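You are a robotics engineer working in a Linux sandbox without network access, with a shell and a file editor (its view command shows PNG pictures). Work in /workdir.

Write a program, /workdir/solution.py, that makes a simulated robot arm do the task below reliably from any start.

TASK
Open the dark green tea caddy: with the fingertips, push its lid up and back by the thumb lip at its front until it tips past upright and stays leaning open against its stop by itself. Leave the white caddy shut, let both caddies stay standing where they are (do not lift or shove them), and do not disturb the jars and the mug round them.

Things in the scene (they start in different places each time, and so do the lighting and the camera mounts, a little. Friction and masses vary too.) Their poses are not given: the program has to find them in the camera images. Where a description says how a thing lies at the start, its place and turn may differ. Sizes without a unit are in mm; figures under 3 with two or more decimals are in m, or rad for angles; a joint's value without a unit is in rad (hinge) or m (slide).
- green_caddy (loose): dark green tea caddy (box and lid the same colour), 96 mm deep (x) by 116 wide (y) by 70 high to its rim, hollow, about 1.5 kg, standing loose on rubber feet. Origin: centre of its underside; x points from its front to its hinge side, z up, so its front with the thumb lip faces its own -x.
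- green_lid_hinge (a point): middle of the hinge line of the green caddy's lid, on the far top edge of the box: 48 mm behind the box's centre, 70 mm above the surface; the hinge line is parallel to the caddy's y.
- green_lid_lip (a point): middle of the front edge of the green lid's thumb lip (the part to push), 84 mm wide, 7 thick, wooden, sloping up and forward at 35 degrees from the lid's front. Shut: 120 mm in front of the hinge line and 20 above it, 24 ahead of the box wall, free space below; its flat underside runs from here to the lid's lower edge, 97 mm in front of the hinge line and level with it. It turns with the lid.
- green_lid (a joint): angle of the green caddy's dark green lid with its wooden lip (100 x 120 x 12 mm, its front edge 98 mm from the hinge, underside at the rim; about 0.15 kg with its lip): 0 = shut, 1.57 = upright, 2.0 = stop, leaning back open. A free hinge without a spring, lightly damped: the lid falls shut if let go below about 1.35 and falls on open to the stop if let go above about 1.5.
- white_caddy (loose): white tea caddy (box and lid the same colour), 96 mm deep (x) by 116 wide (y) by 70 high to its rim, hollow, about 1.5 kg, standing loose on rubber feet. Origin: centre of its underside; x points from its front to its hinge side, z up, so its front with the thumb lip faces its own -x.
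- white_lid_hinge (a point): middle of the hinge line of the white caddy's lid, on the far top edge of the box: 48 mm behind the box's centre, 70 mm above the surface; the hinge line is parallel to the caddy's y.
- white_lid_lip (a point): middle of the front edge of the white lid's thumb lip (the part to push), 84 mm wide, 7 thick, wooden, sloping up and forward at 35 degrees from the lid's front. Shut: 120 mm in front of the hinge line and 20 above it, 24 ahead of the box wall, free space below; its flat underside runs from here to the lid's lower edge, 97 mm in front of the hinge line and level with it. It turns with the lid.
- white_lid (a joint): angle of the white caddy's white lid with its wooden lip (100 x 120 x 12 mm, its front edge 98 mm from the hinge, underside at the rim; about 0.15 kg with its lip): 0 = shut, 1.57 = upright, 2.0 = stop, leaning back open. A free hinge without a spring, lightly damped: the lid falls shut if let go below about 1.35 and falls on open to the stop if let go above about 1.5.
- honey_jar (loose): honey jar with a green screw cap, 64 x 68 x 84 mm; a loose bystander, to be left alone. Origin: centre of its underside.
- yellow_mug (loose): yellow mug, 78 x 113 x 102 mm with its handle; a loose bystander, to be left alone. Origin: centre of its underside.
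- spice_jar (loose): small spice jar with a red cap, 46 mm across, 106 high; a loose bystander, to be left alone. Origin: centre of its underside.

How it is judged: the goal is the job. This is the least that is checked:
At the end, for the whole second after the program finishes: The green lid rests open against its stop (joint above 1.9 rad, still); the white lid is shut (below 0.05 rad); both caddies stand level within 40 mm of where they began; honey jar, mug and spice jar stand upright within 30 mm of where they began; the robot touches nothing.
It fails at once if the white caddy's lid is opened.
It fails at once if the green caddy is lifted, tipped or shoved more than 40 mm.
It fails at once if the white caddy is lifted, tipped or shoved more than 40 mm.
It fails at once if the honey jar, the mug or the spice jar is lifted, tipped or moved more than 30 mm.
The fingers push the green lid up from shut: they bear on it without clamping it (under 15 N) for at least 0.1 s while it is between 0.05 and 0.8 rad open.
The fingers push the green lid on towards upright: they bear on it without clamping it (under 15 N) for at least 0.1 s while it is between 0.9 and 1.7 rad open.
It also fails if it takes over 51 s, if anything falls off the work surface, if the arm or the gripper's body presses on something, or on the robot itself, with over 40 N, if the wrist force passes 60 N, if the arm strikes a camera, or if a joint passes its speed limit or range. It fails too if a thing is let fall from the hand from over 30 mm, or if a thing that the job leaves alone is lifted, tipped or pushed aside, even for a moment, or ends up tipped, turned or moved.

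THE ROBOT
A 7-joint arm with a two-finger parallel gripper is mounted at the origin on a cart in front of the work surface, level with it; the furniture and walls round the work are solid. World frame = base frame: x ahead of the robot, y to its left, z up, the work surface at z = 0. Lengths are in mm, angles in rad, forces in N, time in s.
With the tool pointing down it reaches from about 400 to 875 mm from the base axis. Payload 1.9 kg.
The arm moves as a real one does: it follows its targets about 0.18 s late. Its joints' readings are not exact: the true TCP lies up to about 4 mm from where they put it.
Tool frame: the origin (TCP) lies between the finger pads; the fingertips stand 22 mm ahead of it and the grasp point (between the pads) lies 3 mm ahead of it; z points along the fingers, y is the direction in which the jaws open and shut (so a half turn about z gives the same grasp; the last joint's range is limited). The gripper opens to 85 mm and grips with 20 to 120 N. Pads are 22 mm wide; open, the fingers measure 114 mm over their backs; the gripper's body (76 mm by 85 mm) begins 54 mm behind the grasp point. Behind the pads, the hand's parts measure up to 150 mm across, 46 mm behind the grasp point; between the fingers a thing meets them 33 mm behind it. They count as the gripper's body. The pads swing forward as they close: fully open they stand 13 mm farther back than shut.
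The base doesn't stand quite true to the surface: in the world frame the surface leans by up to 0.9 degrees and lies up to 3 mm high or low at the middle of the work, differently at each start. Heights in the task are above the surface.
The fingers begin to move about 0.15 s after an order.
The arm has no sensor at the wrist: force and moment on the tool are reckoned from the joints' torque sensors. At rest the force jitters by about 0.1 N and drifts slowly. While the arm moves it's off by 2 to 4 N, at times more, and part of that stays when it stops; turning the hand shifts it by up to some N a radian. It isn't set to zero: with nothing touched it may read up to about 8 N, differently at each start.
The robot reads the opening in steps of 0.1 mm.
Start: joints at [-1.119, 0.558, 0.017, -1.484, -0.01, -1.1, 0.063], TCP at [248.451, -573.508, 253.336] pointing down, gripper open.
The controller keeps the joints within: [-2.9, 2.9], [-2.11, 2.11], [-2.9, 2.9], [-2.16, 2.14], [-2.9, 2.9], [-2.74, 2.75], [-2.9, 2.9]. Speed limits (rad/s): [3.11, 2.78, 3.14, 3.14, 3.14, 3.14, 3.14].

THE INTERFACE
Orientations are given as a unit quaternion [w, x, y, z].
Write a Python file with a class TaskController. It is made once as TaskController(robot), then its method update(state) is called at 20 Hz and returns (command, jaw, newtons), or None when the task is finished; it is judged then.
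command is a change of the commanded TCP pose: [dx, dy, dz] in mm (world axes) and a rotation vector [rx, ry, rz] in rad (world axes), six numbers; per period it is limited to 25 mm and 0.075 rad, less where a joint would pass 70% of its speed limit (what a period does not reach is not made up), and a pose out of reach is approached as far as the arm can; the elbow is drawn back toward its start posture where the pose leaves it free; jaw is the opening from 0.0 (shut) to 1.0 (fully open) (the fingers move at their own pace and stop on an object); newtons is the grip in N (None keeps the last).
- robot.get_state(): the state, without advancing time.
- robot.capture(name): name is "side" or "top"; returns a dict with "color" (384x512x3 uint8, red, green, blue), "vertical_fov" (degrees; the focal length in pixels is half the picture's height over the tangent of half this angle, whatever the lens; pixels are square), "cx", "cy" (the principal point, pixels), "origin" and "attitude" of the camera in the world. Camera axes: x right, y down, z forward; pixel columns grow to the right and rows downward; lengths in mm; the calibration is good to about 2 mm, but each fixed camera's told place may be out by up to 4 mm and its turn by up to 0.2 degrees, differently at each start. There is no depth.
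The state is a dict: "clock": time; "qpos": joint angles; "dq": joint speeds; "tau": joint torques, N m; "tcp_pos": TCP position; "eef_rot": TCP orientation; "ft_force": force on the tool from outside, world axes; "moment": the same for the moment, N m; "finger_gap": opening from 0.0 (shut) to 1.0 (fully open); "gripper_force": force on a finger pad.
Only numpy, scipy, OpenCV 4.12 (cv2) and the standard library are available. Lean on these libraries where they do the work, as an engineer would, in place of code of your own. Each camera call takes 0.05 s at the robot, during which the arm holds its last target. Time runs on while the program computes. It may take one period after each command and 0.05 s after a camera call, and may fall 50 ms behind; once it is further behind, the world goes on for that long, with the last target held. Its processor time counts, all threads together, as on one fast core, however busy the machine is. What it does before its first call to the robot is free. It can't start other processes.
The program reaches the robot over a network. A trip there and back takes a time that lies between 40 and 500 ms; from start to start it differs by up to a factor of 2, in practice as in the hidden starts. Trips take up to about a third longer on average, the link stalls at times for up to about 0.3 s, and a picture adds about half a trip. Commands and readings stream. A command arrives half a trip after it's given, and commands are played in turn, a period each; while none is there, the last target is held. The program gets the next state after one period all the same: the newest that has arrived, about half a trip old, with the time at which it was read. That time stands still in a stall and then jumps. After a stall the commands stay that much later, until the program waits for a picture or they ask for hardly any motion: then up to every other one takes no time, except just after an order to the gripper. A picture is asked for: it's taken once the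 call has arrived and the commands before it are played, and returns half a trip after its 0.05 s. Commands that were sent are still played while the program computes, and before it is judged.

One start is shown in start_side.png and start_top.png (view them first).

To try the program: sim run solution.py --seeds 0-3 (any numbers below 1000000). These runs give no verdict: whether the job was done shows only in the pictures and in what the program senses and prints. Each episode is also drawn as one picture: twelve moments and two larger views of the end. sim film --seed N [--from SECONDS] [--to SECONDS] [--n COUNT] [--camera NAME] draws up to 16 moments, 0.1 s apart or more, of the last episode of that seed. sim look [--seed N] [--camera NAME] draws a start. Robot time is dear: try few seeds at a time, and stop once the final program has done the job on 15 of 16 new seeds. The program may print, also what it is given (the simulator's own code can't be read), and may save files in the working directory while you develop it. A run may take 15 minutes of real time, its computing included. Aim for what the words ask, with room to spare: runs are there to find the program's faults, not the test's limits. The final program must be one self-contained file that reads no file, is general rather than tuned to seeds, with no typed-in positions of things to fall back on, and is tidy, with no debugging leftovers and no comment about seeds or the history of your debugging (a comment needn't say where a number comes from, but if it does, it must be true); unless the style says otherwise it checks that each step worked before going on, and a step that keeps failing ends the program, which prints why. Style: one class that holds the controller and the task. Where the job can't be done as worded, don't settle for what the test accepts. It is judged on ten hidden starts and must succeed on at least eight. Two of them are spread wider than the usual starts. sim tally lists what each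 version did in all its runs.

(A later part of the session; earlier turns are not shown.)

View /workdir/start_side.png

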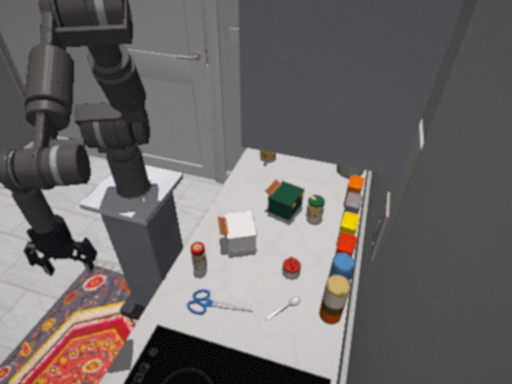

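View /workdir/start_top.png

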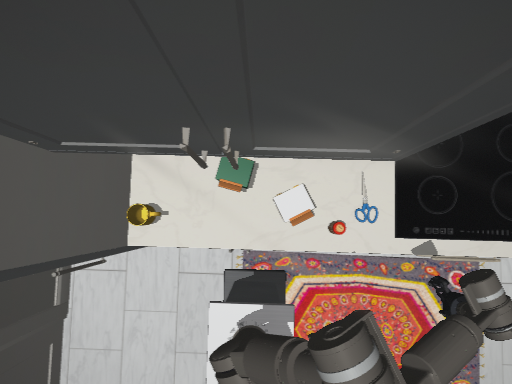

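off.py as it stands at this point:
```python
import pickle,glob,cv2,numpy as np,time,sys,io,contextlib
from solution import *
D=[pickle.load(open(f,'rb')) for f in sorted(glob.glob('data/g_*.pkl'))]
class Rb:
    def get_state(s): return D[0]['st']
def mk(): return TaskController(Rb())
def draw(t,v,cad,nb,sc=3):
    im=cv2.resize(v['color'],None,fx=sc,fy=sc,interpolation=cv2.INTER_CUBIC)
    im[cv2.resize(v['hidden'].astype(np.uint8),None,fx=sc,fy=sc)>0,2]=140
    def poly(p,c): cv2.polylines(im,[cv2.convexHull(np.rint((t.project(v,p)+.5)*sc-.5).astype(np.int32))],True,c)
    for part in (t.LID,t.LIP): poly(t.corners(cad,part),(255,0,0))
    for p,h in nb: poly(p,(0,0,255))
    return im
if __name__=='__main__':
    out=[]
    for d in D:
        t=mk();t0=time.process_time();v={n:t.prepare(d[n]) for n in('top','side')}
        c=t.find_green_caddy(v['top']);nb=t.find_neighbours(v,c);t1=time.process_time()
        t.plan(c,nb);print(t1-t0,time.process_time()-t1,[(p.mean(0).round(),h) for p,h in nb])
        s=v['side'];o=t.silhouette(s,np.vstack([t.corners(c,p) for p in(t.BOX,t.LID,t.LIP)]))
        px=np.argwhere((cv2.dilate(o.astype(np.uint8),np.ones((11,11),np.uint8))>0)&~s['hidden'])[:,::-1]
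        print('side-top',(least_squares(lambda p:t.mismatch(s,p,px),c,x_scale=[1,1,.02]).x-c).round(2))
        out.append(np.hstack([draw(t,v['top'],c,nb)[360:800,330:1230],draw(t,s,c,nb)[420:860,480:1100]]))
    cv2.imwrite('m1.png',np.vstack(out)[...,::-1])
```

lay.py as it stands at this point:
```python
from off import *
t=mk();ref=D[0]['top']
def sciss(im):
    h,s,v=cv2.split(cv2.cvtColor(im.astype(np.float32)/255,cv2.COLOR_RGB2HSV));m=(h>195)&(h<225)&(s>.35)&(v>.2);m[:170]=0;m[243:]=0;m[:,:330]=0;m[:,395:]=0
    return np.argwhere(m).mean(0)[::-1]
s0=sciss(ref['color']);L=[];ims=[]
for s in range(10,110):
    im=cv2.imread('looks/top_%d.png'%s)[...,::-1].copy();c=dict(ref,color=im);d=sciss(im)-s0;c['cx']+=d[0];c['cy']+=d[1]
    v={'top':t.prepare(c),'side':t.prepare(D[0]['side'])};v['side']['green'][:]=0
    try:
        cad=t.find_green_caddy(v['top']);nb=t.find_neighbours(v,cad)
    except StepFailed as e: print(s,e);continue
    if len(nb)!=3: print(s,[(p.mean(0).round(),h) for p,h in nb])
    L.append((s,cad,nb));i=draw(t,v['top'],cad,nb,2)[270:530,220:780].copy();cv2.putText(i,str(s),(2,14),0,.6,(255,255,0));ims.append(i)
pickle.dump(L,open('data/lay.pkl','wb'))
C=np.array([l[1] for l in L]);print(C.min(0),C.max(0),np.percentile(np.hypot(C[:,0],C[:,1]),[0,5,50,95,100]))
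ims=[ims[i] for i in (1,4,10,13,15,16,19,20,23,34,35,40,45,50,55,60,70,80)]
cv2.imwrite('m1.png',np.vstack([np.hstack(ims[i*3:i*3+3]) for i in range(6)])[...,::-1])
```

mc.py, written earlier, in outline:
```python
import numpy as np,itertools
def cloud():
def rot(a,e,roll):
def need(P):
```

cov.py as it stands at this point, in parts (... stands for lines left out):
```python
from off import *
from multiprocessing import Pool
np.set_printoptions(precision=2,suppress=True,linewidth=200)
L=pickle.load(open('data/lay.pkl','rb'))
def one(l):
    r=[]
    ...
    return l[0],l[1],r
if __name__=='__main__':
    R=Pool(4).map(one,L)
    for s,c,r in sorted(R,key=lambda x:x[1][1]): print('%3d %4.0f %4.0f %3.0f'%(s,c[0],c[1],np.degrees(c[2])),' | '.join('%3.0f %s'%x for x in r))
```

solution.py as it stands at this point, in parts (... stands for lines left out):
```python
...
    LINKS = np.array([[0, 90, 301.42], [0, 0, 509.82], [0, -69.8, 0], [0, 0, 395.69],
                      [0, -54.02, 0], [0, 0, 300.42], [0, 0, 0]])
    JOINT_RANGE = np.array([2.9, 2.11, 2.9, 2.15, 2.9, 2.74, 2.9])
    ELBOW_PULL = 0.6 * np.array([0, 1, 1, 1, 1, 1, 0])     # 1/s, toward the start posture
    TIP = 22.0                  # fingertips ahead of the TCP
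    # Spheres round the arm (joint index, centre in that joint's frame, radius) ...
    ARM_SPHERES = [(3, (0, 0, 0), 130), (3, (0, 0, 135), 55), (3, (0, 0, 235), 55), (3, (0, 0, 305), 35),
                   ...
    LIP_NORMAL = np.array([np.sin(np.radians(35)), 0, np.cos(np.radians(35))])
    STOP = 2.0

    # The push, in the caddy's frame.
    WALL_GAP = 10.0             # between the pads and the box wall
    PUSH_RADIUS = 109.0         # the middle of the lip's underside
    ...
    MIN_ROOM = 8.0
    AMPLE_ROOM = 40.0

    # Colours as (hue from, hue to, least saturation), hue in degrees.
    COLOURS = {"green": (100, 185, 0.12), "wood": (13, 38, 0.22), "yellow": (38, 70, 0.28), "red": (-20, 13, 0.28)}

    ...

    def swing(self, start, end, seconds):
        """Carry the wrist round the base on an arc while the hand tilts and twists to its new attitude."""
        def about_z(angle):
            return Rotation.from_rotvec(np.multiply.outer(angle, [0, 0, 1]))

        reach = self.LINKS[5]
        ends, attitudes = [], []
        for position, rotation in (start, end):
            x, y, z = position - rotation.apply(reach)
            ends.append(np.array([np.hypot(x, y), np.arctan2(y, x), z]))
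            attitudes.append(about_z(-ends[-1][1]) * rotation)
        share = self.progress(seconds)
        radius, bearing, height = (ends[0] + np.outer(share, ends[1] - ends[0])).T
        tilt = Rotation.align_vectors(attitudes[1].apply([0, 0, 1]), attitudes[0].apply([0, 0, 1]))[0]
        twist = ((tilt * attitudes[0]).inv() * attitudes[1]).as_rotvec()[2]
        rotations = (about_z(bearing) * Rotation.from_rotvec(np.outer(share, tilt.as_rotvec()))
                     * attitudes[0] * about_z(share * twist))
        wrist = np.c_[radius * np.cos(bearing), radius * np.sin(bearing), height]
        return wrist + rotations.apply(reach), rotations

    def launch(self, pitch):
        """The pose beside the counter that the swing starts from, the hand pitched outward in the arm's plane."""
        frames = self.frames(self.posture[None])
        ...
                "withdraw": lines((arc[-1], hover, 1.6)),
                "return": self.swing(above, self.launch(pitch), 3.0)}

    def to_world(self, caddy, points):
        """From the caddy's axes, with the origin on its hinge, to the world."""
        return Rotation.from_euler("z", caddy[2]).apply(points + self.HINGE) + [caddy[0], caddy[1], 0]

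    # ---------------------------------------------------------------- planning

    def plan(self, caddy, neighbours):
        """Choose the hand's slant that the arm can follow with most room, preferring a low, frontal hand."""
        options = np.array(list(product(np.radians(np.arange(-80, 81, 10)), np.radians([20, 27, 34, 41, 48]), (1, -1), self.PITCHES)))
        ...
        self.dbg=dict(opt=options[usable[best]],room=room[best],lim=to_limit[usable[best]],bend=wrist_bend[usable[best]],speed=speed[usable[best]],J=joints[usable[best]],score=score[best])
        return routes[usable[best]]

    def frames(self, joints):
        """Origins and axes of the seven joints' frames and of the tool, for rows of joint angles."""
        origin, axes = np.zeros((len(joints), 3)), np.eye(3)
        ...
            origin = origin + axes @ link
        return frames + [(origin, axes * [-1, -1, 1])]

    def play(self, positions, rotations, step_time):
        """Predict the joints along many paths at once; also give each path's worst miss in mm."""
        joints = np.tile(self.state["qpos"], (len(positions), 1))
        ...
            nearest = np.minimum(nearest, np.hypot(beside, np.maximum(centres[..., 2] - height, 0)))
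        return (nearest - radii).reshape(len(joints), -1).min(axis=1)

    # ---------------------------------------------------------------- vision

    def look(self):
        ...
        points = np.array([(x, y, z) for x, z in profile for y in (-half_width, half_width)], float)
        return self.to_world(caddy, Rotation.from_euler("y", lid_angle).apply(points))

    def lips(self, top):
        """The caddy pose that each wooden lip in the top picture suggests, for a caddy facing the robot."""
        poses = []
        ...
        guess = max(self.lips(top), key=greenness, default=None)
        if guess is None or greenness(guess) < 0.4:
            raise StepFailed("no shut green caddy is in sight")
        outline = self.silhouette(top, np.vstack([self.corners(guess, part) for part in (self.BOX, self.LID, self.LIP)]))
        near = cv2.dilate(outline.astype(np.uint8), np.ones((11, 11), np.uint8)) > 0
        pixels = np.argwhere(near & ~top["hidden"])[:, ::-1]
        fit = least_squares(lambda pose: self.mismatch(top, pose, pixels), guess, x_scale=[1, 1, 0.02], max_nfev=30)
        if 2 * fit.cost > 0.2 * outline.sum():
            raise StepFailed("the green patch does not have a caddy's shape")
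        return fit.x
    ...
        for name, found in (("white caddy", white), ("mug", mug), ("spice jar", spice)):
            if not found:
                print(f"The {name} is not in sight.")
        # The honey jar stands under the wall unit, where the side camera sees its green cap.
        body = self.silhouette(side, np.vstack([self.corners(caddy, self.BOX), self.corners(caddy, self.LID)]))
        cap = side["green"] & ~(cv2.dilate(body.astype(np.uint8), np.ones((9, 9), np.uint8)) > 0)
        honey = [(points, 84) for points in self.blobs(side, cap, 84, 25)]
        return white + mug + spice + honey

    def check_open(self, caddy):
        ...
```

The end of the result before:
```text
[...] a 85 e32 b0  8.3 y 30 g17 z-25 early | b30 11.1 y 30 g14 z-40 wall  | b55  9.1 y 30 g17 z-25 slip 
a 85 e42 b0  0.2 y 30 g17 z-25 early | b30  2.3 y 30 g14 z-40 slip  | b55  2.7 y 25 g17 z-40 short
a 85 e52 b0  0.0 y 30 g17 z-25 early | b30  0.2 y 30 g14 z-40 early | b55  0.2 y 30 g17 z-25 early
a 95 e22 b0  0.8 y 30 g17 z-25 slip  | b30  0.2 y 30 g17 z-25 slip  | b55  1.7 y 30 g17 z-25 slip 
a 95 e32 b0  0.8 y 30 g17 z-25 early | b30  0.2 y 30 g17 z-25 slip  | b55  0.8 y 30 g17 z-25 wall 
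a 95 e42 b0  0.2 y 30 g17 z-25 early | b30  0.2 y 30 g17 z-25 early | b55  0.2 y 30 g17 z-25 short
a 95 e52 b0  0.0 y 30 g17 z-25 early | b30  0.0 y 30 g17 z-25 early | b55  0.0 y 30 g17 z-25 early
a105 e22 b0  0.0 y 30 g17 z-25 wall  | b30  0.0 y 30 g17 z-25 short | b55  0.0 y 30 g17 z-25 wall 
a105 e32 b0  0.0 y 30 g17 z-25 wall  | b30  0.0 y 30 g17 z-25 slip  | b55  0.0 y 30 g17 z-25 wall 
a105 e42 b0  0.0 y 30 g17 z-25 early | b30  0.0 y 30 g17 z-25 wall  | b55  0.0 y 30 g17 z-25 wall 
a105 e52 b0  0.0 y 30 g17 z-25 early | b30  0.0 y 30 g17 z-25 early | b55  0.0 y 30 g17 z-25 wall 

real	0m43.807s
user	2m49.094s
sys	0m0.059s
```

```bash
cd /workdir; python - <<'E'
s=open('solution.py').read()
def rep(a,b):
    global s
    assert a in s,a
    s=s.replace(a,b)
def between(a,b,new):
    global s
    i=s.index(a);j=s.index(b,i);s=s[:i]+new+s[j:]
between('    # The push, in the','    # Colours as','''    # The push.
    WALL_GAP = 12.0             # between the pads and the box wall: about half the lip's overhang
    PUSH_RADIUS = 112.0         # from the hinge to the middle of the lip's underside
    PUSH_END = 1.72             # well past the lid's tipping point
    STAND_OFF = 40.0
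    HOVER_HEIGHT = 165.0
    MIN_ROOM = 8.0
    AMPLE_ROOM = 35.0
    SHOULDER = np.array([0, 0, 301.42])
    WRIST_NEAREST = 415.0       # the elbow cannot fold far enough to bring the wrist nearer the shoulder
    LAUNCH_PITCHES = (0.0, 1.2)     # hand down or raised: the two ways in which the wrist can be bent
    PLAY_STRIDE = 3             # periods per step of the arm's model

''')
between('    def launch(self','    def to_world','''    def reach(self, pitch, hover):
        """Draw in beside the counter, pitching the hand outward in the arm's plane, then swing to the hover pose."""
        frames = self.frames(self.posture[None])
        wrist, wrist_axis = frames[5][0][0], frames[5][1][0] @ self.AXES[5]
        rotation = Rotation.from_rotvec(pitch * wrist_axis) * Rotation.from_matrix(frames[7][1][0])
        wrist = np.r_[wrist[:2] * 510 / np.hypot(*wrist[:2]), 190 + 300 * np.cos(pitch)]
        launch = wrist + rotation.apply(self.LINKS[5]), rotation
        first, second = self.swing((self.position, self.rotation), launch, 2.4), self.swing(launch, hover, 5.4)
        return np.vstack([first[0], second[0]]), Rotation.concatenate([first[1], second[1]])

    def stroke(self, caddy, slant, elevation, across, turn, flip=1, gap=WALL_GAP):
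        """The legs from the hover pose down to the lip, over the top, and back to the hover pose.

        The hand lies `slant` to the left of the caddy's front and `elevation` above level, with its tip
        `across` to the left of the lip's middle; while it pushes it turns by `turn` about the vertical.
        """
        level = np.array([-np.cos(slant), np.sin(slant), 0])
        fingers = -(level * np.cos(elevation) + [0, 0, np.sin(elevation)])
        jaws = flip * np.cross(fingers, self.LIP_NORMAL)        # the flat of the pads faces the lip
        jaws /= np.linalg.norm(jaws)
        hand = np.c_[np.cross(jaws, fingers), jaws, fingers]

        # The tip waits below the lip, the lower the steeper the hand.
        ahead = -self.BOX[0][0][0] + gap + np.abs(hand[0, :2]) @ self.PADS
        below = 12 + 30 * elevation
        ready = np.array([-ahead, across, -below])
        outside = ready + self.STAND_OFF * level
        hover = np.r_[outside[:2], self.HOVER_HEIGHT - self.HINGE[2]]

        # It rises along the wall, then circles the hinge while drawing in to the middle of the lip.
        first = -np.arctan2(below, ahead)
        angle = first + self.progress(6.0) * (self.PUSH_END - first)
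        radius = np.interp(angle, [0.25, 0.9], [ahead, self.PUSH_RADIUS]) / np.cos(np.minimum(angle, 0))
        arc = np.c_[-radius * np.cos(angle), np.full_like(angle, across), radius * np.sin(angle)]

        def line(start, end, seconds):
            return start + np.outer(self.progress(seconds), end - start)

        def leg(tips, turned):
            rotations = self.about_z(np.full(len(tips), caddy[2]) + turned) * Rotation.from_matrix(hand)
            return self.to_world(caddy, tips) - rotations.apply([0, 0, self.TIP]), rotations

        return [leg(np.vstack([line(hover, outside, 1.8), line(outside, ready, 1.2)]), 0),
                leg(arc, turn * np.maximum(angle, 0) / self.PUSH_END),
                leg(line(arc[-1], hover, 1.8), turn * (1 - self.progress(1.8)))]

    @staticmethod
    def about_z(angle):
        return Rotation.from_rotvec(np.multiply.outer(angle, [0, 0, 1]))

''')
rep('''        def about_z(angle):
            return Rotation.from_rotvec(np.multiply.outer(angle, [0, 0, 1]))

        reach = self.LINKS[5]''','''        reach = self.LINKS[5]''')
rep('attitudes.append(about_z','attitudes.append(self.about_z');rep('(about_z(bearing)','(self.about_z(bearing)');rep('* about_z(share','* self.about_z(share')
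rep('Rotation.from_euler("z", caddy[2]).apply(points + self.HINGE)','self.about_z(caddy[2]).apply(points + self.HINGE)')
rep('    TIP = 22.0 ','    PADS = np.array([11, 9])    # half the width and thickness of the shut pads\n    TIP = 22.0 ')
between('    def plan(self','    def frames','''    def grips(self):
        """Ways to hold the hand at the lip, as arguments of stroke(), each with a cost in mm of room."""
        for slant, elevation in product(range(-95, 96, 5), range(20, 51, 6)):
            side, size = np.sign(slant) or 1, abs(slant)
            if elevation > np.interp(size, [60, 75, 85, 95], [50, 44, 34, 26]):
                continue                # steeper than this, the fingers would meet the lip's end too early
            cost = 0.5 * max(elevation - 32, 0) + 0.2 * max(size - 60, 0) + 0.8 * max(size - 80, 0)
            for across, turn in product((-22, 22) if size <= 40 else (side * 27,), (0, side * min(size, 35))):
                yield (np.radians(slant), np.radians(elevation), across, np.radians(turn)), cost + 0.03 * abs(turn)

    def plan(self, caddy, neighbours):
        """Find the stroke, and the way to it, that the arm can follow with most room."""
        obstacles = [(self.distance_map(footprint), height) for footprint, height in neighbours]
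        hopeful = self.screen(caddy, obstacles)
        best_score, best = -np.inf, None
        for first in range(0, min(len(hopeful), 320), 40):
            if hopeful[first][0] < best_score + 5:
                break
            choices = [(cost, (*grip, flip), pitch) for (_, cost, grip), flip, pitch
                       in product(hopeful[first:first + 40], (1, -1), self.LAUNCH_PITCHES)]
            strokes = [self.stroke(caddy, *grip) for _, grip, _ in choices]
            routes = [[self.reach(pitch, self.end_of(stroke[-1]))] + stroke
                      for (*_, pitch), stroke in zip(choices, strokes)]
            scores = self.judge(routes, obstacles) - [cost for cost, *_ in choices]
            if scores.max() > best_score:
                index = scores.argmax()
                best_score, best = scores[index], (choices[index][1], routes[index][0])
                self.dbg=dict(opt=choices[index],score=best_score,**{k:v[index] for k,v in self._d.items()})
        if best is None:
            raise StepFailed("the hand has no way to the lip that keeps clear of everything")
        return best

    def screen(self, caddy, obstacles):
        """Drop the grips that fail for the hand alone; give (best possible score, cost, grip), best first."""
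        grips, costs = zip(*self.grips())
        positions, rotations = self.sample([self.stroke(caddy, *grip) for grip in grips], 4 * self.PLAY_STRIDE)
        wrists = positions - rotations @ self.LINKS[5]
        in_reach = np.linalg.norm(wrists - self.SHOULDER, axis=2).min(axis=1) > self.WRIST_NEAREST
        spheres = [(positions + rotations @ np.array([0.0, y, z]), radius) for y, z, radius in self.HAND_SPHERES]
        room = self.room(spheres + [(wrists, 40)], obstacles)
        scores = np.minimum(room, self.AMPLE_ROOM) - costs
        return [(scores[i], costs[i], grips[i]) for i in np.argsort(-scores) if in_reach[i] and room[i] > self.MIN_ROOM]

    def judge(self, routes, obstacles):
        """Score routes by their room, less a toll for straining the arm; -inf where the arm cannot follow.

        The pull on the elbow is known only roughly, so each route has to work with a weak and a strong pull.
        """
        positions, rotations = self.sample(routes, self.PLAY_STRIDE)
        step_time = self.PLAY_STRIDE * self.PERIOD
        pulls = np.repeat(self.ELBOW_PULLS, len(routes))
        joints = self.play(np.vstack([positions] * 2), np.vstack([rotations] * 2), pulls * step_time)
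        frames = [(origin.reshape(len(joints), -1, 3), axes.reshape(len(joints), -1, 3, 3))
                  for origin, axes in self.frames(joints.reshape(-1, 7))]
        spheres = self.ARM_SPHERES + [(7, (0, y, z), radius) for y, z, radius in self.HAND_SPHERES]
        room = self.room([(frames[i][0] + frames[i][1] @ np.array(at, float), radius) for i, at, radius in spheres],
                         obstacles)
        speed = np.abs(np.diff(joints, axis=1)).max(axis=(1, 2)) / step_time
        to_limit = (self.JOINT_RANGE - np.abs(joints)).min(axis=(1, 2))
        toll = 150 * np.maximum(0.07 - to_limit, 0) + 8 * np.maximum(speed - 1.3, 0)
        usable = (room > self.MIN_ROOM) & (speed < 1.9) & (to_limit > 0.015)
        scores = np.where(usable, np.minimum(room, self.AMPLE_ROOM) - toll, -np.inf).reshape(2, -1).min(axis=0)
        spread = np.abs(joints[:len(routes)] - joints[len(routes):]).max(axis=(1, 2))
        n=len(routes);self._d=dict(room=room.reshape(2,-1).min(0),lim=to_limit.reshape(2,-1).min(0),speed=speed.reshape(2,-1).max(0),J=joints[:n],J2=joints[n:],spread=spread)
        return scores - 20 * np.maximum(spread - 0.3, 0)

    @staticmethod
    def end_of(leg):
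        return leg[0][-1], leg[1][-1]

    @staticmethod
    def sample(routes, stride):
        """Positions and rotation matrices along routes of equal length."""
        return (np.array([np.vstack([leg[0] for leg in route])[::stride] for route in routes]),
                np.array([np.vstack([leg[1].as_matrix() for leg in route])[::stride] for route in routes]))

''')
rep('''    ELBOW_PULL = 0.6 * np.array([0, 1, 1, 1, 1, 1, 0])     # 1/s, toward the start posture
''','''    PULLED_JOINTS = np.array([0, 1, 1, 1, 1, 1, 0])     # drawn toward the start posture ...
    ELBOW_PULLS = (0.45, 0.8)                           # ... at a rate between these, 1/s
''')
between('    def play(self','    # ---------------------------------------------------------------- vision','''    def play(self, positions, rotations, pulls):
        """Predict the joints along many paths at once, given each path's pull on the elbow per step."""
        joints = np.tile(self.state["qpos"], (len(positions), 1))
        history = []
        for position, rotation in zip(positions.swapaxes(0, 1), rotations.swapaxes(0, 1)):
            *frames, (tcp, tool) = self.frames(joints)
            spins = np.stack([axes @ axis for (_, axes), axis in zip(frames, self.AXES)], axis=2)
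            levers = np.stack([tcp - origin for origin, _ in frames], axis=2) / 1000
            jacobian = np.hstack([np.cross(spins, levers, axis=1), spins])
            turn = rotation @ tool.swapaxes(1, 2)
            miss = np.hstack([(position - tcp) / 1000, (turn - turn.swapaxes(1, 2))[:, [2, 0, 1], [1, 2, 0]] / 2])
            pull = pulls[:, None] * self.PULLED_JOINTS * (self.posture - joints)
            weights = np.linalg.solve(jacobian @ jacobian.swapaxes(1, 2) + 1e-5 * np.eye(6),
                                      miss[..., None] - jacobian @ pull[..., None])
            joints = joints + pull + (jacobian.swapaxes(1, 2) @ weights)[..., 0]
            history.append(joints)
        return np.stack(history, axis=1)

    def cells(self, points):
        return np.clip(np.rint(points[..., :2] / self.CELL).astype(np.int32) + self.CELLS // 2, 0, self.CELLS - 1)

    def distance_map(self, footprint):
        free = np.ones((self.CELLS, self.CELLS), np.uint8)
        cv2.fillConvexPoly(free, cv2.convexHull(self.cells(footprint)), 0)
        return self.CELL * cv2.distanceTransform(free, cv2.DIST_L2, 5)

    def room(self, spheres, obstacles):
        """Least distance along each path from spheres (centres by path and step, radius) to anything else."""
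        room = np.inf
        for centres, radius in spheres:
            nearest = centres[..., 2] + 15          # the counter's height is known better than the rest
            for low, high in (self.WALL_UNIT, self.UNIT_HANDLES, self.TALL_UNIT, self.TALL_HANDLE):
                outside = centres - np.clip(centres, low, high)
                nearest = np.minimum(nearest, np.sqrt(np.einsum("psi,psi->ps", outside, outside)))
            cells = self.cells(centres)
            for beside, height in obstacles:
                above = np.maximum(centres[..., 2] - height, 0)
                nearest = np.minimum(nearest, np.hypot(beside[cells[..., 1], cells[..., 0]], above))
            room = np.minimum(room, nearest.min(axis=1) - radius)
        return room

''')
rep("    PLAY_STRIDE","    CELL, CELLS = 3.0, 700      # the grid of the maps of distance to the neighbours\n    PLAY_STRIDE")
rep('''        cap = side["green"] & ~(cv2.dilate(body.astype(np.uint8), np.ones((9, 9), np.uint8)) > 0)
        honey = [(points, 84) for points in self.blobs(side, cap, 84, 25)]
''','')
between('        # The honey jar stands','        return white','''        # The honey jar often stands under the wall unit, where only the side camera sees its green cap.
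        honey = [(points, 84) for view in (top, side)
                 for points in self.blobs(view, view["green"] & ~self.around(view, caddy), 84, 25)]
''')
rep('''        outline = self.silhouette(top, np.vstack([self.corners(guess, part) for part in (self.BOX, self.LID, self.LIP)]))
        near = cv2.dilate(outline.astype(np.uint8), np.ones((11, 11), np.uint8)) > 0
        pixels = np.argwhere(near & ~top["hidden"])[:, ::-1]
''','''        pixels = np.argwhere(self.around(top, guess) & ~top["hidden"])[:, ::-1]
''')
rep('0.2 * outline.sum()','0.12 * len(pixels)')
rep('''    def lips(self''','''    def around(self, view, caddy):
        """The shut caddy's place in a picture, with a margin."""
        outline = self.silhouette(view, np.vstack([self.corners(caddy, part) for part in (self.BOX, self.LID, self.LIP)]))
        return cv2.dilate(outline.astype(np.uint8), np.ones((11, 11), np.uint8)) > 0

    def lips(self''')
open('solution.py','w').write(s)
E
cat > cov.py <<'E'
from off import *
from multiprocessing import Pool
np.set_printoptions(precision=2,suppress=True,linewidth=200)
L=pickle.load(open('data/lay.pkl','rb'))
def one(l):
    t=mk();t0=time.process_time()
    try:
        g,r=t.plan(l[1],l[2]);d=t.dbg;o=d['opt']
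        v=np.linalg.norm(np.diff(r[0],axis=0),axis=1).max();w=(r[1][1:]*r[1][:-1].inv()).magnitude().max()
        r='%3.0f a%4.0f e%3.0f y%3d turn%3.0f f%2d p%.1f room%3.0f lim%.2f sp%.1f spread%.2f q2max%.1f v%.0f w%.3f'%(d['score'],*np.degrees(g[:2]),g[2],np.degrees(g[3]),g[4],o[2],d['room'],d['lim'],d['speed'],d['spread'],d['J'][:,1].max(),v,w)
    except StepFailed as e: r='FAIL'
    return l[0],l[1],r+' t%.1f'%(time.process_time()-t0)
if __name__=='__main__':
    R=Pool(4).map(one,L)
    for s,c,r in sorted(R,key=lambda x:x[1][1]): print('%3d %4.0f %4.0f %3.0f'%(s,c[0],c[1],np.degrees(c[2])),r)
E
export OMP_NUM_THREADS=1 OPENBLAS_NUM_THREADS=1; python lay.py; time python cov.py
cat > mc3.py <<'E'
from off import *
from mc import C,PAD,need
from mc2_e import E
from multiprocessing import Pool
t=mk()
def trial(P,Rm,n0,err):
    th=0;n1=0
    for i,(p,r) in enumerate(zip(P,Rm)):
        X=C@r.T+p+r[:,2]*22+err-t.HINGE
        if ((X[:,0]>-96)&(X[:,0]<0)&(abs(X[:,1])<58)&(X[:,2]<0)).any() or X[:,2].min()<-70:return 'wall'
        if i<n0:
            ay=abs(X[:,1]);lip=(ay<42)&(X[:,0]>-122)&(X[:,0]<-97)&(X[:,2]>(-97-X[:,0])*.69+3)&(X[:,2]<23);lid=(ay<60)&(X[:,0]>-98)&(X[:,2]>0)&(X[:,2]<12)
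            if lip.any() or lid.any():return 'early'
            continue
        a=need(X);k=a.argmax()
        if a[k]>th+.12 or (th>0 and a[k]<th-.05):return 'slip'
        th=max(a[k],0);n1+=(.05<th<.8)and PAD[k]
    return 'ok' if th>1.55 and n1>3 else 'short'
def job(g):
    s=t.stroke(np.zeros(3),*g);P=np.vstack([s[0][0],s[1][0]]);Rm=np.vstack([s[0][1].as_matrix(),s[1][1].as_matrix()])
    for r in (4,6,8,10):
        for er in E:
            x=trial(P,Rm,len(s[0][0]),er*r)
            if x!='ok':return '%2d%s'%(r-2,x[:2])
    return '10  '
G=[g for g,c in t.grips() if g[0]>=0 and (round(np.degrees(g[0]))%10==0 or g[0]>1.3)]
G=list(dict.fromkeys(G));res=Pool(4).map(job,G);tab={}
for g,r in zip(G,res): tab.setdefault((round(np.degrees(g[0])),int(g[2]),round(np.degrees(g[3]))),[]).append(r)
for k,v in tab.items():print(k,*v)
E
sed -n '7,8p' mc2.py | sed '1i import numpy as np' > mc2_e.py; time python mc3.py
```

```text
16 [(array([527.,  59.,  79.]), 93), (array([548., 388., 102.]), 102), (array([ 424., -372.,  106.]), 106), (array([678., -32.,  84.]), 84), (array([679., -65.,  84.]), 84)]
17 [(array([ 496., -221.,   79.]), 93), (array([535., 395., 102.]), 102), (array([ 395., -366.,  106.]), 106), (array([660.,  -0.,  84.]), 84)]
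18 [(array([510., 168.,  79.]), 93), (array([485., 353., 102.]), 102), (array([ 459., -308.,  106.]), 106), (array([644., -38.,  84.]), 84)]
19 [(array([481., 330.,  79.]), 93), (array([630., 367., 102.]), 102), (array([ 397., -360.,  106.]), 106), (array([677.,  12.,  84.]), 84)]
23 [(array([ 594., -164.,   79.]), 93), (array([467., 325., 102.]), 102), (array([ 456., -296.,  106.]), 106), (array([693., -12.,  84.]), 84)]
25 [(array([ 501., -285.,   79.]), 93), (array([544., 343., 102.]), 102), (array([ 400., -322.,  106.]), 106), (array([669.,  66.,  84.]), 84)]
26 [(array([ 546., -136.,   79.]), 93), (array([465., 335., 102.]), 102), (array([ 436., -351.,  106.]), 106), (array([673.,  -9.,  84.]), 84)]
29 [(array([ 509., -169.,   79.]), 93), (array([536., 356., 102.]), 102), (array([ 403., -315.,  106.]), 106), (array([679.,  11.,  84.]), 84)]
31 [(array([576., 204.,  79.]), 93), (array([508., 383., 102.]), 102), (array([ 401., -340.,  106.]), 106), (array([682.,   5.,  84.]), 84)]
36 [(array([ 457., -111.,   79.]), 93), (array([521., 368., 102.]), 102), (array([ 460., -307.,  106.]), 106), (array([640., -14.,  84.]), 84)]
38 [(array([ 471., -125.,   79.]), 93), (array([502., 385., 102.]), 102), (array([ 428., -304.,  106.]), 106), (array([661., -23.,  84.]), 84)]
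40 [(array([477., 196.,  79.]), 93), (array([468., 359., 102.]), 102), (array([ 448., -340.,  106.]), 106), (array([689., -26.,  84.]), 84)]
42 [(array([ 479., -190.,   79.]), 93), (array([558., 394., 102.]), 102), (array([ 391., -297.,  106.]), 106), (array([705.,  17.,  84.]), 84)]
43 [(array([ 454., -193.,   79.]), 93), (array([437., 331., 102.]), 102), (array([ 442., -324.,  106.]), 106), (array([662.,  21.,  84.]), 84)]
49 [(array([ 407., -284.,   79.]), 93), (array([518., 363., 102.]), 102), (array([ 560., -239.,  106.]), 106), (array([684.,  79.,  84.]), 84)]
52 [(array([552., 211.,  79.]), 93), (array([498., 383., 102.]), 102), (array([ 439., -329.,  106.]), 106), (array([671.,  12.,  84.]), 84)]
53 [(array([523., 108.,  79.]), 93), (array([527., 368., 102.]), 102), (array([ 418., -351.,  106.]), 106), (array([693.,  13.,  84.]), 84)]
55 [(array([458., 281.,  79.]), 93), (array([577., 402., 102.]), 102), (array([ 396., -295.,  106.]), 106), (array([684., -27.,  84.]), 84)]
57 [(array([ 536., -155.,   79.]), 93), (array([614., 331., 102.]), 102), (array([ 452., -319.,  106.]), 106), (array([693.,  26.,  84.]), 84)]
63 [(array([499., 214.,  79.]), 93), (array([493., 348., 102.]), 102), (array([ 421., -347.,  106.]), 106), (array([673.,  19.,  84.]), 84)]
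64 [(array([524.,  72.,  79.]), 93), (array([503., 353., 102.]), 102), (array([ 394., -212.,  106.]), 106), (array([664.,  28.,  84.]), 84)]
65 [(array([483., 168.,  79.]), 93), (array([473., 343., 102.]), 102), (array([ 448., -332.,  106.]), 106), (array([664., -28.,  84.]), 84)]
68 [(array([ 461., -115.,   79.]), 93), (array([570., 374., 102.]), 102), (array([ 434., -310.,  106.]), 106), (array([669.,  16.,  84.]), 84)]
69 [(array([ 585., -102.,   79.]), 93), (array([509., 358., 102.]), 102), (array([ 474., -324.,  106.]), 106), (array([670.,  14.,  84.]), 84)]
70 [(array([ 565., -186.,   79.]), 93), (array([507., 394., 102.]), 102), (array([ 396., -333.,  106.]), 106), (array([678., -31.,  84.]), 84)]
71 [(array([ 445., -118.,   79.]), 93), (array([537., 401., 102.]), 102), (array([ 455., -319.,  106.]), 106), (array([685.,  28.,  84.]), 84)]
72 [(array([518., 230.,  79.]), 93), (array([452., 384., 102.]), 102), (array([ 427., -325.,  106.]), 106), (array([666.,  73.,  84.]), 84)]
74 [(array([561., 273.,  79.]), 93), (array([506., 389., 102.]), 102), (array([ 456., -345.,  106.]), 106), (array([687.,  32.,  84.]), 84)]
76 [(array([491., -56.,  79.]), 93), (array([407., 235., 102.]), 102), (array([ 421., -295.,  106.]), 106), (array([665.,  10.,  84.]), 84)]
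77 [(array([594., 111.,  79.]), 93), (array([521., 372., 102.]), 102), (array([ 423., -346.,  106.]), 106), (array([676., -14.,  84.]), 84)]
79 [(array([636., 194.,  79.]), 93), (array([481., 374., 102.]), 102), (array([ 454., -295.,  106.]), 106), (array([669.,  22.,  84.]), 84)]
80 [(array([593., 121.,  79.]), 93), (array([512., 407., 102.]), 102), (array([ 417., -303.,  106.]), 106), (array([677., -91.,  84.]), 84)]
81 [(array([610.,  33.,  79.]), 93), (array([500., 368., 102.]), 102), (array([ 396., -409.,  106.]), 106), (array([516., 158.,  84.]), 84)]
86 [(array([495.,  10.,  79.]), 93), (array([513., 396., 102.]), 102), (array([ 436., -301.,  106.]), 106), (array([685., -13.,  84.]), 84)]
87 [(array([470., 115.,  79.]), 93), (array([427., 384., 102.]), 102), (array([ 454., -325.,  106.]), 106), (array([675.,  23.,  84.]), 84)]
88 [(array([463., 248.,  79.]), 93), (array([453., 391., 102.]), 102), (array([ 397., -329.,  106.]), 106), (array([661.,  -6.,  84.]), 84)]
90 [(array([ 399., -262.,   79.]), 93), (array([506., 398., 102.]), 102), (array([ 392., -398.,  106.]), 106), (array([673., -49.,  84.]), 84)]
93 [(array([481., 101.,  79.]), 93), (array([471., 342., 102.]), 102), (array([ 433., -295.,  106.]), 106), (array([627.,  79.,  84.]), 84)]
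95 [(array([521., 178.,  79.]), 93), (array([558., 354., 102.]), 102), (array([ 410., -321.,  106.]), 106), (array([682.,  19.,  84.]), 84)]
99 [(array([537., 198.,  79.]), 93), (array([483., 373., 102.]), 102), (array([ 406., -301.,  106.]), 106), (array([676.,  11.,  84.]), 84)]
100 [(array([ 505., -164.,   79.]), 93), (array([496., 346., 102.]), 102), (array([ 398., -318.,  106.]), 106), (array([681.,   8.,  84.]), 84)]
104 [(array([ 463., -153.,   79.]), 93), (array([508., 365., 102.]), 102), (array([ 383., -352.,  106.]), 106), (array([684.,  -7.,  84.]), 84)]
106 [(array([639., 224.,  79.]), 93), (array([513., 350., 102.]), 102), (array([ 443., -304.,  106.]), 106), (array([691., -16.,  84.]), 84)]
109 [(array([468., 322.,  79.]), 93), (array([628., 244., 102.]), 102), (array([ 409., -338.,  106.]), 106), (array([701.,  22.,  84.]), 84)]
[ 410.98030812 -305.61286883   -0.61647503] [6.47997111e+02 3.52170506e+02 6.31063023e-01] [480.26333605 502.13045339 563.22796509 652.91323542 684.84923098]
 58  536 -306 -25  33 a  55 e 26 y 27 turn  0 f 1 p1.2 room 38 lim0.16 sp1.6 spread0.22 q2max1.1 v11 w0.050 t0.8
 63  580 -300 -14  33 a  60 e 20 y 27 turn  0 f 1 p1.2 room 38 lim0.16 sp1.6 spread0.19 q2max1.2 v11 w0.050 t0.9
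 88  530 -278  -5  29 a  80 e 20 y 27 turn  0 f 1 p1.2 room 42 lim0.16 sp1.6 spread0.18 q2max1.2 v11 w0.050 t0.6
 37  493 -267 -15  21 a  85 e 32 y 27 turn  0 f 1 p0.0 room 30 lim0.11 sp0.6 spread0.04 q2max1.2 v7 w0.023 t0.7
 81  438 -265 -26  35 a -60 e 20 y-27 turn  0 f-1 p0.0 room 48 lim0.08 sp0.4 spread0.05 q2max1.0 v5 w0.041 t0.9
 98  506 -265   2  32 a -30 e 32 y 22 turn  0 f-1 p0.0 room 32 lim0.08 sp0.4 spread0.02 q2max0.9 v5 w0.037 t0.8
 77  511 -264 -32  34 a  65 e 32 y 27 turn  0 f 1 p0.0 room 39 lim0.17 sp0.7 spread0.04 q2max1.2 v8 w0.024 t0.8
 64  529 -261 -16  34 a -65 e 20 y-27 turn  0 f 1 p0.0 room 39 lim0.27 sp0.7 spread0.09 q2max1.1 v6 w0.036 t0.9
 27  571 -231  -2  25 a  75 e 26 y 27 turn  0 f 1 p1.2 room 30 lim0.16 sp1.6 spread0.24 q2max1.1 v12 w0.050 t0.8
 73  481 -228   8  25 a -30 e 26 y 22 turn  0 f-1 p0.0 room 26 lim0.06 sp0.4 spread0.03 q2max1.0 v5 w0.036 t0.6
109  611 -227 -20  33 a  50 e 20 y 27 turn  0 f 1 p1.2 room 50 lim0.16 sp1.6 spread0.18 q2max1.2 v13 w0.050 t0.9
 31  515 -227 -20  33 a  60 e 20 y 27 turn  0 f 1 p1.2 room 36 lim0.15 sp1.6 spread0.19 q2max1.1 v13 w0.050 t0.9
 74  488 -224  11  35 a -30 e 20 y 22 turn  0 f-1 p0.0 room 36 lim0.10 sp0.4 spread0.03 q2max1.0 v6 w0.037 t0.9
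 33  461 -222 -27  32 a  75 e 32 y 27 turn  0 f 1 p0.0 room 41 lim0.08 sp0.7 spread0.03 q2max1.1 v7 w0.024 t0.9
 16  600 -222   1  27 a -25 e 44 y 22 turn-25 f-1 p0.0 room 36 lim0.06 sp0.6 spread0.05 q2max0.8 v7 w0.037 t0.9
 99  541 -216  -7  31 a  70 e 26 y 27 turn  0 f 1 p1.2 room 46 lim0.13 sp1.6 spread0.23 q2max1.1 v13 w0.050 t0.8
 59  542 -212 -15  33 a  60 e 26 y 27 turn  0 f 1 p1.2 room 44 lim0.13 sp1.6 spread0.23 q2max1.1 v13 w0.050 t0.9
101  590 -212  -3  31 a  65 e 32 y 27 turn  0 f 1 p1.2 room 35 lim0.11 sp1.6 spread0.36 q2max1.1 v13 w0.050 t0.8
 14  589 -209  -3  30 a  70 e 26 y 27 turn  0 f 1 p1.2 room 34 lim0.16 sp1.6 spread0.22 q2max1.1 v13 w0.050 t0.8
 12  619 -208 -23  33 a  50 e 20 y 27 turn  0 f 1 p1.2 room 44 lim0.16 sp1.6 spread0.17 q2max1.1 v13 w0.050 t0.8
 60  475 -207  -4  26 a -40 e 20 y-22 turn  0 f-1 p0.0 room 28 lim0.06 sp0.4 spread0.03 q2max1.0 v5 w0.039 t0.8
 24  476 -204  -0  32 a -35 e 26 y-22 turn  0 f-1 p0.0 room 35 lim0.05 sp0.4 spread0.03 q2max1.0 v5 w0.038 t0.9
106  607 -201  11  29 a  80 e 20 y 27 turn  0 f 1 p1.2 room 45 lim0.16 sp1.6 spread0.19 q2max1.2 v12 w0.050 t0.9
103  489 -201  13   4 a -25 e 20 y 22 turn  0 f-1 p0.0 room  9 lim0.03 sp0.5 spread0.03 q2max1.0 v6 w0.037 t0.4
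 32  561 -197  -3  12 a  70 e 26 y 27 turn  0 f 1 p1.2 room 16 lim0.12 sp1.6 spread0.23 q2max1.1 v13 w0.050 t0.8
 67  547 -192  -0  30 a  75 e 26 y 27 turn  0 f 1 p1.2 room 39 lim0.11 sp1.6 spread0.24 q2max1.1 v13 w0.050 t0.6
 72  462 -189 -25  32 a -75 e 32 y-27 turn  0 f-1 p0.0 room 41 lim0.07 sp0.4 spread0.04 q2max0.9 v6 w0.037 t0.9
 87  507 -183 -15  32 a -55 e 32 y-27 turn  0 f-1 p0.0 room 35 lim0.05 sp0.4 spread0.03 q2max0.9 v6 w0.038 t0.9
 53  625 -164  23  33 a -55 e 26 y-27 turn  0 f-1 p1.2 room 46 lim0.16 sp1.6 spread0.12 q2max1.2 v11 w0.055 t0.9
 78  624 -160   4  32 a  65 e 32 y 27 turn  0 f 1 p1.2 room 37 lim0.12 sp1.6 spread0.32 q2max1.1 v13 w0.050 t0.8
 80  541 -159  -6  31 a  70 e 20 y 27 turn  0 f 1 p1.2 room 45 lim0.16 sp1.6 spread0.19 q2max1.1 v14 w0.050 t0.8
 22  530 -153   3  27 a  80 e 26 y 27 turn  0 f 1 p1.2 room 49 lim0.12 sp1.9 spread0.27 q2max1.1 v14 w0.050 t0.6
 95  492 -149  -5  25 a  75 e 20 y 27 turn  0 f 1 p1.2 room 30 lim0.12 sp1.6 spread0.20 q2max1.1 v14 w0.050 t0.7
 20  545 -147  14  35 a -35 e 20 y 22 turn  0 f-1 p0.0 room 40 lim0.13 sp0.4 spread0.02 q2max1.0 v7 w0.036 t0.9
 40  513 -142 -20  33 a -70 e 26 y-27 turn  0 f-1 p0.0 room 49 lim0.08 sp0.4 spread0.03 q2max1.0 v7 w0.038 t0.9
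 93  485 -135   3  16 a -40 e 20 y-22 turn  0 f-1 p0.0 room 22 lim0.03 sp0.4 spread0.02 q2max1.0 v6 w0.037 t0.5
 18  524 -125 -10  35 a -60 e 26 y-27 turn  0 f-1 p0.0 room 35 lim0.09 sp0.4 spread0.03 q2max1.0 v7 w0.037 t0.9
 55  487 -125 -17  23 a  80 e 38 y 27 turn  0 f 1 p0.0 room 30 lim0.11 sp0.7 spread0.01 q2max1.0 v9 w0.022 t0.9
 19  596 -119 -11  33 a  50 e 32 y 27 turn  0 f 1 p1.2 room 47 lim0.13 sp1.6 spread0.28 q2max1.0 v15 w0.050 t0.9
 35  520 -119  13  16 a  90 e 20 y 27 turn  0 f 1 p1.2 room 32 lim0.14 sp1.6 spread0.20 q2max1.1 v14 w0.050 t0.5
 51  586  -97 -18  11 a -60 e 50 y-27 turn-35 f-1 p0.0 room 26 lim0.04 sp0.7 spread0.05 q2max0.7 v8 w0.037 t0.6
 52  487  -97 -23  29 a  75 e 38 y 27 turn  0 f-1 p0.0 room 40 lim0.11 sp0.5 spread0.19 q2max0.9 v10 w0.061 t0.9
 94  602  -93 -11  27 a  45 e 32 y 27 turn  0 f 1 p1.2 room 29 lim0.12 sp1.6 spread0.27 q2max1.0 v15 w0.050 t0.8
 65  502  -92 -21  31 a -80 e 20 y-27 turn  0 f-1 p0.0 room 45 lim0.09 sp0.4 spread0.03 q2max1.0 v8 w0.037 t0.6
 79  536  -82   7  25 a -40 e 20 y-22 turn  0 f-1 p0.0 room 28 lim0.05 sp0.5 spread0.02 q2max1.0 v8 w0.037 t0.8
 13  517  -76 -22  30 a  70 e 38 y 27 turn  0 f-1 p0.0 room 38 lim0.12 sp0.5 spread0.19 q2max1.0 v10 w0.062 t0.8
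 82  582  -55  17  35 a -35 e 32 y 22 turn  0 f-1 p0.0 room 44 lim0.07 sp0.4 spread0.01 q2max0.9 v9 w0.033 t0.8
 61  587  -47  -1  35 a -50 e 26 y-27 turn  0 f-1 p0.0 room 35 lim0.07 sp0.5 spread0.01 q2max1.0 v9 w0.037 t0.9
 54  620  -45   7  29 a  65 e 32 y 27 turn  0 f 1 p1.2 room 43 lim0.16 sp1.8 spread0.34 q2max1.0 v16 w0.050 t0.9
 66  516  -35  26  35 a -40 e 32 y 22 turn  0 f-1 p0.0 room 47 lim0.08 sp0.3 spread0.02 q2max0.9 v8 w0.030 t0.8
 89  620  -27 -15  33 a  40 e 32 y 22 turn  0 f 1 p1.2 room 38 lim0.16 sp1.6 spread0.27 q2max1.0 v17 w0.050 t0.8
 62  619  -14  11  27 a -65 e 32 y-27 turn  0 f-1 p1.2 room 30 lim0.10 sp1.6 spread0.15 q2max1.0 v14 w0.055 t0.9
 85  621   -1   6  31 a -70 e 32 y-27 turn  0 f-1 p1.2 room 36 lim0.09 sp1.6 spread0.16 q2max1.0 v14 w0.056 t0.9
 92  614   -0  19  33 a -60 e 20 y-27 turn  0 f-1 p1.2 room 45 lim0.10 sp1.6 spread0.18 q2max1.1 v14 w0.059 t0.8
 39  544    9   4  35 a -60 e 32 y-27 turn  0 f-1 p0.0 room 47 lim0.09 sp0.4 spread0.01 q2max0.9 v9 w0.033 t0.8
 46  587   16   0  24 a -60 e 44 y-27 turn-35 f-1 p0.0 room 33 lim0.06 sp0.6 spread0.05 q2max0.8 v10 w0.032 t1.3
 56  648   17   0  26 a  50 e 32 y 27 turn  0 f 1 p1.2 room 28 lim0.16 sp1.6 spread0.29 q2max1.0 v18 w0.050 t1.4
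 17  515   67 -16  35 a  45 e 32 y 27 turn  0 f 1 p0.0 room 35 lim0.08 sp0.9 spread0.02 q2max1.1 v13 w0.028 t0.9
 43  492   71   9  21 a  75 e 20 y 27 turn  0 f 1 p0.0 room 26 lim0.06 sp0.9 spread0.02 q2max1.2 v12 w0.034 t0.7
100  585   81 -35  29 a   0 e 38 y 22 turn  0 f 1 p1.2 room 34 lim0.14 sp1.6 spread0.28 q2max1.0 v20 w0.050 t0.9
 90  517   96  -3  32 a  55 e 32 y 27 turn  0 f 1 p0.0 room 32 lim0.06 sp0.9 spread0.03 q2max1.1 v13 w0.029 t0.9
 29  626  107 -20  28 a  10 e 44 y 22 turn  0 f 1 p0.0 room 34 lim0.09 sp1.0 spread0.11 q2max1.3 v15 w0.023 t1.4
 69  526  126   4  32 a -75 e 20 y-27 turn  0 f-1 p0.0 room 38 lim0.10 sp0.4 spread0.01 q2max1.0 v11 w0.034 t0.8
 91  509  133 -16  28 a  35 e 38 y 22 turn  0 f 1 p0.0 room 31 lim0.07 sp0.9 spread0.09 q2max1.1 v14 w0.027 t0.9
107  519  138  -4  26 a -85 e 20 y-27 turn  0 f-1 p0.0 room 35 lim0.08 sp0.4 spread0.01 q2max1.0 v12 w0.034 t0.8
 97  522  142   4  31 a -80 e 32 y-27 turn  0 f-1 p0.0 room 40 lim0.10 sp0.4 spread0.01 q2max0.9 v11 w0.031 t0.8
 36  491  149 -16  27 a  35 e 44 y 22 turn  0 f 1 p0.0 room 38 lim0.06 sp0.9 spread0.11 q2max1.0 v15 w0.024 t0.8
 10  490  160 -12  30 a  40 e 20 y-22 turn  0 f 1 p0.0 room 36 lim0.04 sp1.0 spread0.04 q2max1.2 v13 w0.036 t0.9
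 41  516  167  -1  24 a  45 e 44 y 27 turn  0 f 1 p0.0 room 37 lim0.03 sp0.9 spread0.20 q2max1.1 v15 w0.025 t0.8
 25  559  177   2  24 a  40 e 44 y 22 turn  0 f 1 p0.0 room 35 lim0.03 sp0.9 spread0.23 q2max1.2 v15 w0.026 t0.9
105  458  177   1  15 a -95 e 26 y-27 turn  0 f-1 p0.0 room 44 lim0.07 sp0.4 spread0.01 q2max1.0 v12 w0.030 t0.7
 83  480  181   1  21 a -90 e 20 y-27 turn  0 f-1 p0.0 room 43 lim0.08 sp0.4 spread0.01 q2max1.0 v12 w0.032 t0.7
 71  528  182   7  20 a  50 e 50 y 27 turn 35 f-1 p1.2 room 39 lim0.05 sp1.6 spread0.16 q2max1.1 v22 w0.075 t0.9
 28  535  182  -4  18 a  40 e 26 y-22 turn  0 f 1 p0.0 room 24 lim0.03 sp1.0 spread0.12 q2max1.4 v14 w0.033 t0.6
 26  626  194  -2  29 a -70 e 32 y-27 turn  0 f-1 p0.0 room 31 lim0.09 sp0.5 spread0.04 q2max0.9 v13 w0.035 t0.9
 30  632  196   7   8 a -55 e 32 y-27 turn  0 f-1 p0.0 room 11 lim0.05 sp0.5 spread0.06 q2max0.9 v13 w0.035 t0.7
 21  563  197 -19  20 a  15 e 32 y-22 turn  0 f 1 p0.0 room 24 lim0.04 sp1.1 spread0.13 q2max1.5 v15 w0.030 t0.8
102  498  201  12  28 a -80 e 32 y-27 turn  0 f-1 p0.0 room 32 lim0.10 sp0.4 spread0.01 q2max0.9 v12 w0.029 t0.8
 34  528  202   6  29 a -80 e 32 y-27 turn  0 f-1 p0.0 room 33 lim0.10 sp0.4 spread0.02 q2max0.9 v13 w0.031 t0.9
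 84  492  204   6  28 a -80 e 20 y-27 turn  0 f-1 p0.0 room 41 lim0.05 sp0.4 spread0.02 q2max1.0 v13 w0.033 t0.8
104  472  205  -4  20 a  35 e 44 y 22 turn  0 f-1 p1.2 room 30 lim0.05 sp1.6 spread0.11 q2max1.2 v23 w0.074 t0.8
 38  547  205   3  23 a -75 e 32 y-27 turn  0 f-1 p0.0 room 29 lim0.05 sp0.4 spread0.03 q2max0.9 v13 w0.032 t0.9
 48  487  207  -0   6 a  35 e 44 y 22 turn  0 f-1 p1.2 room 18 lim0.04 sp1.6 spread0.09 q2max1.2 v23 w0.074 t0.6
 50  521  207  11  19 a  50 e 50 y 27 turn 35 f-1 p1.2 room 35 lim0.05 sp1.6 spread0.16 q2max1.1 v22 w0.076 t0.7
 86  600  211 -16  24 a  10 e 38 y-22 turn  0 f 1 p0.0 room 28 lim0.06 sp1.1 spread0.11 q2max1.4 v15 w0.027 t0.8
 11  513  230 -28  23 a  10 e 38 y-22 turn  0 f 1 p0.0 room 26 lim0.08 sp1.0 spread0.16 q2max1.2 v16 w0.027 t0.8
 49  640  232  14  32 a -60 e 32 y-27 turn-35 f 1 p0.0 room 33 lim0.11 sp0.8 spread0.24 q2max1.0 v14 w0.039 t0.9
 96  514  236  -2  23 a  30 e 50 y 22 turn 30 f-1 p1.2 room 38 lim0.07 sp1.6 spread0.14 q2max1.1 v23 w0.074 t0.8
 42  614  236  25  31 a -65 e 32 y-27 turn-35 f-1 p1.2 room 38 lim0.08 sp1.6 spread0.16 q2max1.0 v19 w0.057 t0.9
 70  461  242  25  31 a -70 e 32 y-27 turn  0 f-1 p0.0 room 34 lim0.06 sp0.4 spread0.02 q2max0.9 v13 w0.028 t0.8
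 75  510  248  29  27 a -60 e 32 y-27 turn  0 f-1 p0.0 room 27 lim0.12 sp0.4 spread0.02 q2max0.9 v13 w0.029 t0.8
 15  509  248 -21  30 a   5 e 38 y 22 turn  0 f 1 p0.0 room 33 lim0.08 sp1.1 spread0.16 q2max1.3 v17 w0.028 t0.8
 47  411  248 -13  31 a  30 e 20 y-22 turn  0 f 1 p0.0 room 37 lim0.04 sp1.0 spread0.03 q2max1.2 v15 w0.038 t0.8
 45  441  250  10  17 a  55 e 50 y 27 turn 35 f-1 p1.2 room 37 lim0.03 sp1.6 spread0.17 q2max1.0 v24 w0.077 t0.7
 68  465  256  12  21 a -85 e 32 y-27 turn  0 f-1 p0.0 room 32 lim0.05 sp0.4 spread0.02 q2max0.9 v13 w0.029 t0.8
 44  439  270  36  34 a -65 e 26 y-27 turn  0 f-1 p0.0 room 42 lim0.11 sp0.4 spread0.02 q2max1.0 v13 w0.029 t0.8
 23  629  271   4  23 a -65 e 38 y-27 turn-35 f-1 p0.0 room 28 lim0.11 sp0.6 spread0.08 q2max0.9 v15 w0.033 t0.9
 57  483  280  18  32 a -75 e 26 y-27 turn  0 f-1 p0.0 room 46 lim0.07 sp0.4 spread0.03 q2max1.0 v14 w0.031 t0.9
108  478  298   9  23 a  40 e 50 y 22 turn 35 f-1 p1.2 room 36 lim0.08 sp1.6 spread0.17 q2max1.1 v25 w0.077 t0.8
 76  546  352  18  15 a  30 e 32 y 22 turn 30 f 1 p0.0 room 16 lim0.08 sp1.2 spread0.23 q2max1.5 v18 w0.034 t0.6
(0, -22, 0) 10    8sh  8sh  8sh  6sl  2sl
(0, 22, 0) 10    8sh  8sh  8sh  6sl  2sl
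(10, -22, 0) 10   10    8sh  8sl  6sl  2sl
(10, -22, 10) 10    8sh  8sh  8sh  6sl  2sl
(10, 22, 0) 10   10    8sh  8sl  6sl  2sl
(10, 22, 10) 10    8sh  8sh  8sh  6sl  2sl
(20, -22, 0) 10   10   10    6sl  4sl  2sl
(20, -22, 20) 10    8sh  8sh  6sl  4sl  2sl
(20, 22, 0) 10   10   10    8sl  6sl  2sl
(20, 22, 20) 10    8sh  8sh  8sl  6sl  2sl
(30, -22, 0) 10   10    6sl  4sl  2sl  2sl
(30, -22, 30) 10    8sh  6sl  4sl  2sl  2sl
(30, 22, 0) 10   10   10    6sl  2sl  2sl
(30, 22, 30) 10    8sh  8sh  6sl  2sl  2sl
(40, -22, 0) 10    4sl  2sl  2sl  2sl  2sl
(40, -22, 35) 10    4sl  2sl  2sl  2sl  2sl
(40, 22, 0) 10   10   10    6sl  2sl  2sl
(40, 22, 35) 10   10    8sh  6sl  2sl  2sl
(50, 27, 0) 10   10   10    6sl  4sl  2sl
(50, 27, 35) 10   10   10    6sl  4sl  2sl
(60, 27, 0) 10   10   10    4sl  2sl  2sl
(60, 27, 35) 10   10   10    4sl  2sl  2sl
(70, 27, 0) 10   10    8sl  4sl  2sl
(70, 27, 35) 10   10    8sl  4sl  2sl
(75, 27, 0) 10   10    6sl  2sl  2sl
(75, 27, 35) 10   10    6sl  2sl  2sl
(80, 27, 0)  8sl  6sl  4sl  2sl
(80, 27, 35)  8sl  6sl  4sl  2sl
(85, 27, 0)  4sl  2sl  2sl
(85, 27, 35)  4sl  2sl  2sl
(90, 27, 0)  2ea  2ea
(90, 27, 35)  2ea  2ea
(95, 27, 0)  2ea  2ea
(95, 27, 35)  2ea  2ea

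real	0m22.959s
user	1m20.879s
sys	0m1.095s

real	0m30.529s
user	1m54.641s
sys	0m0.099s
```

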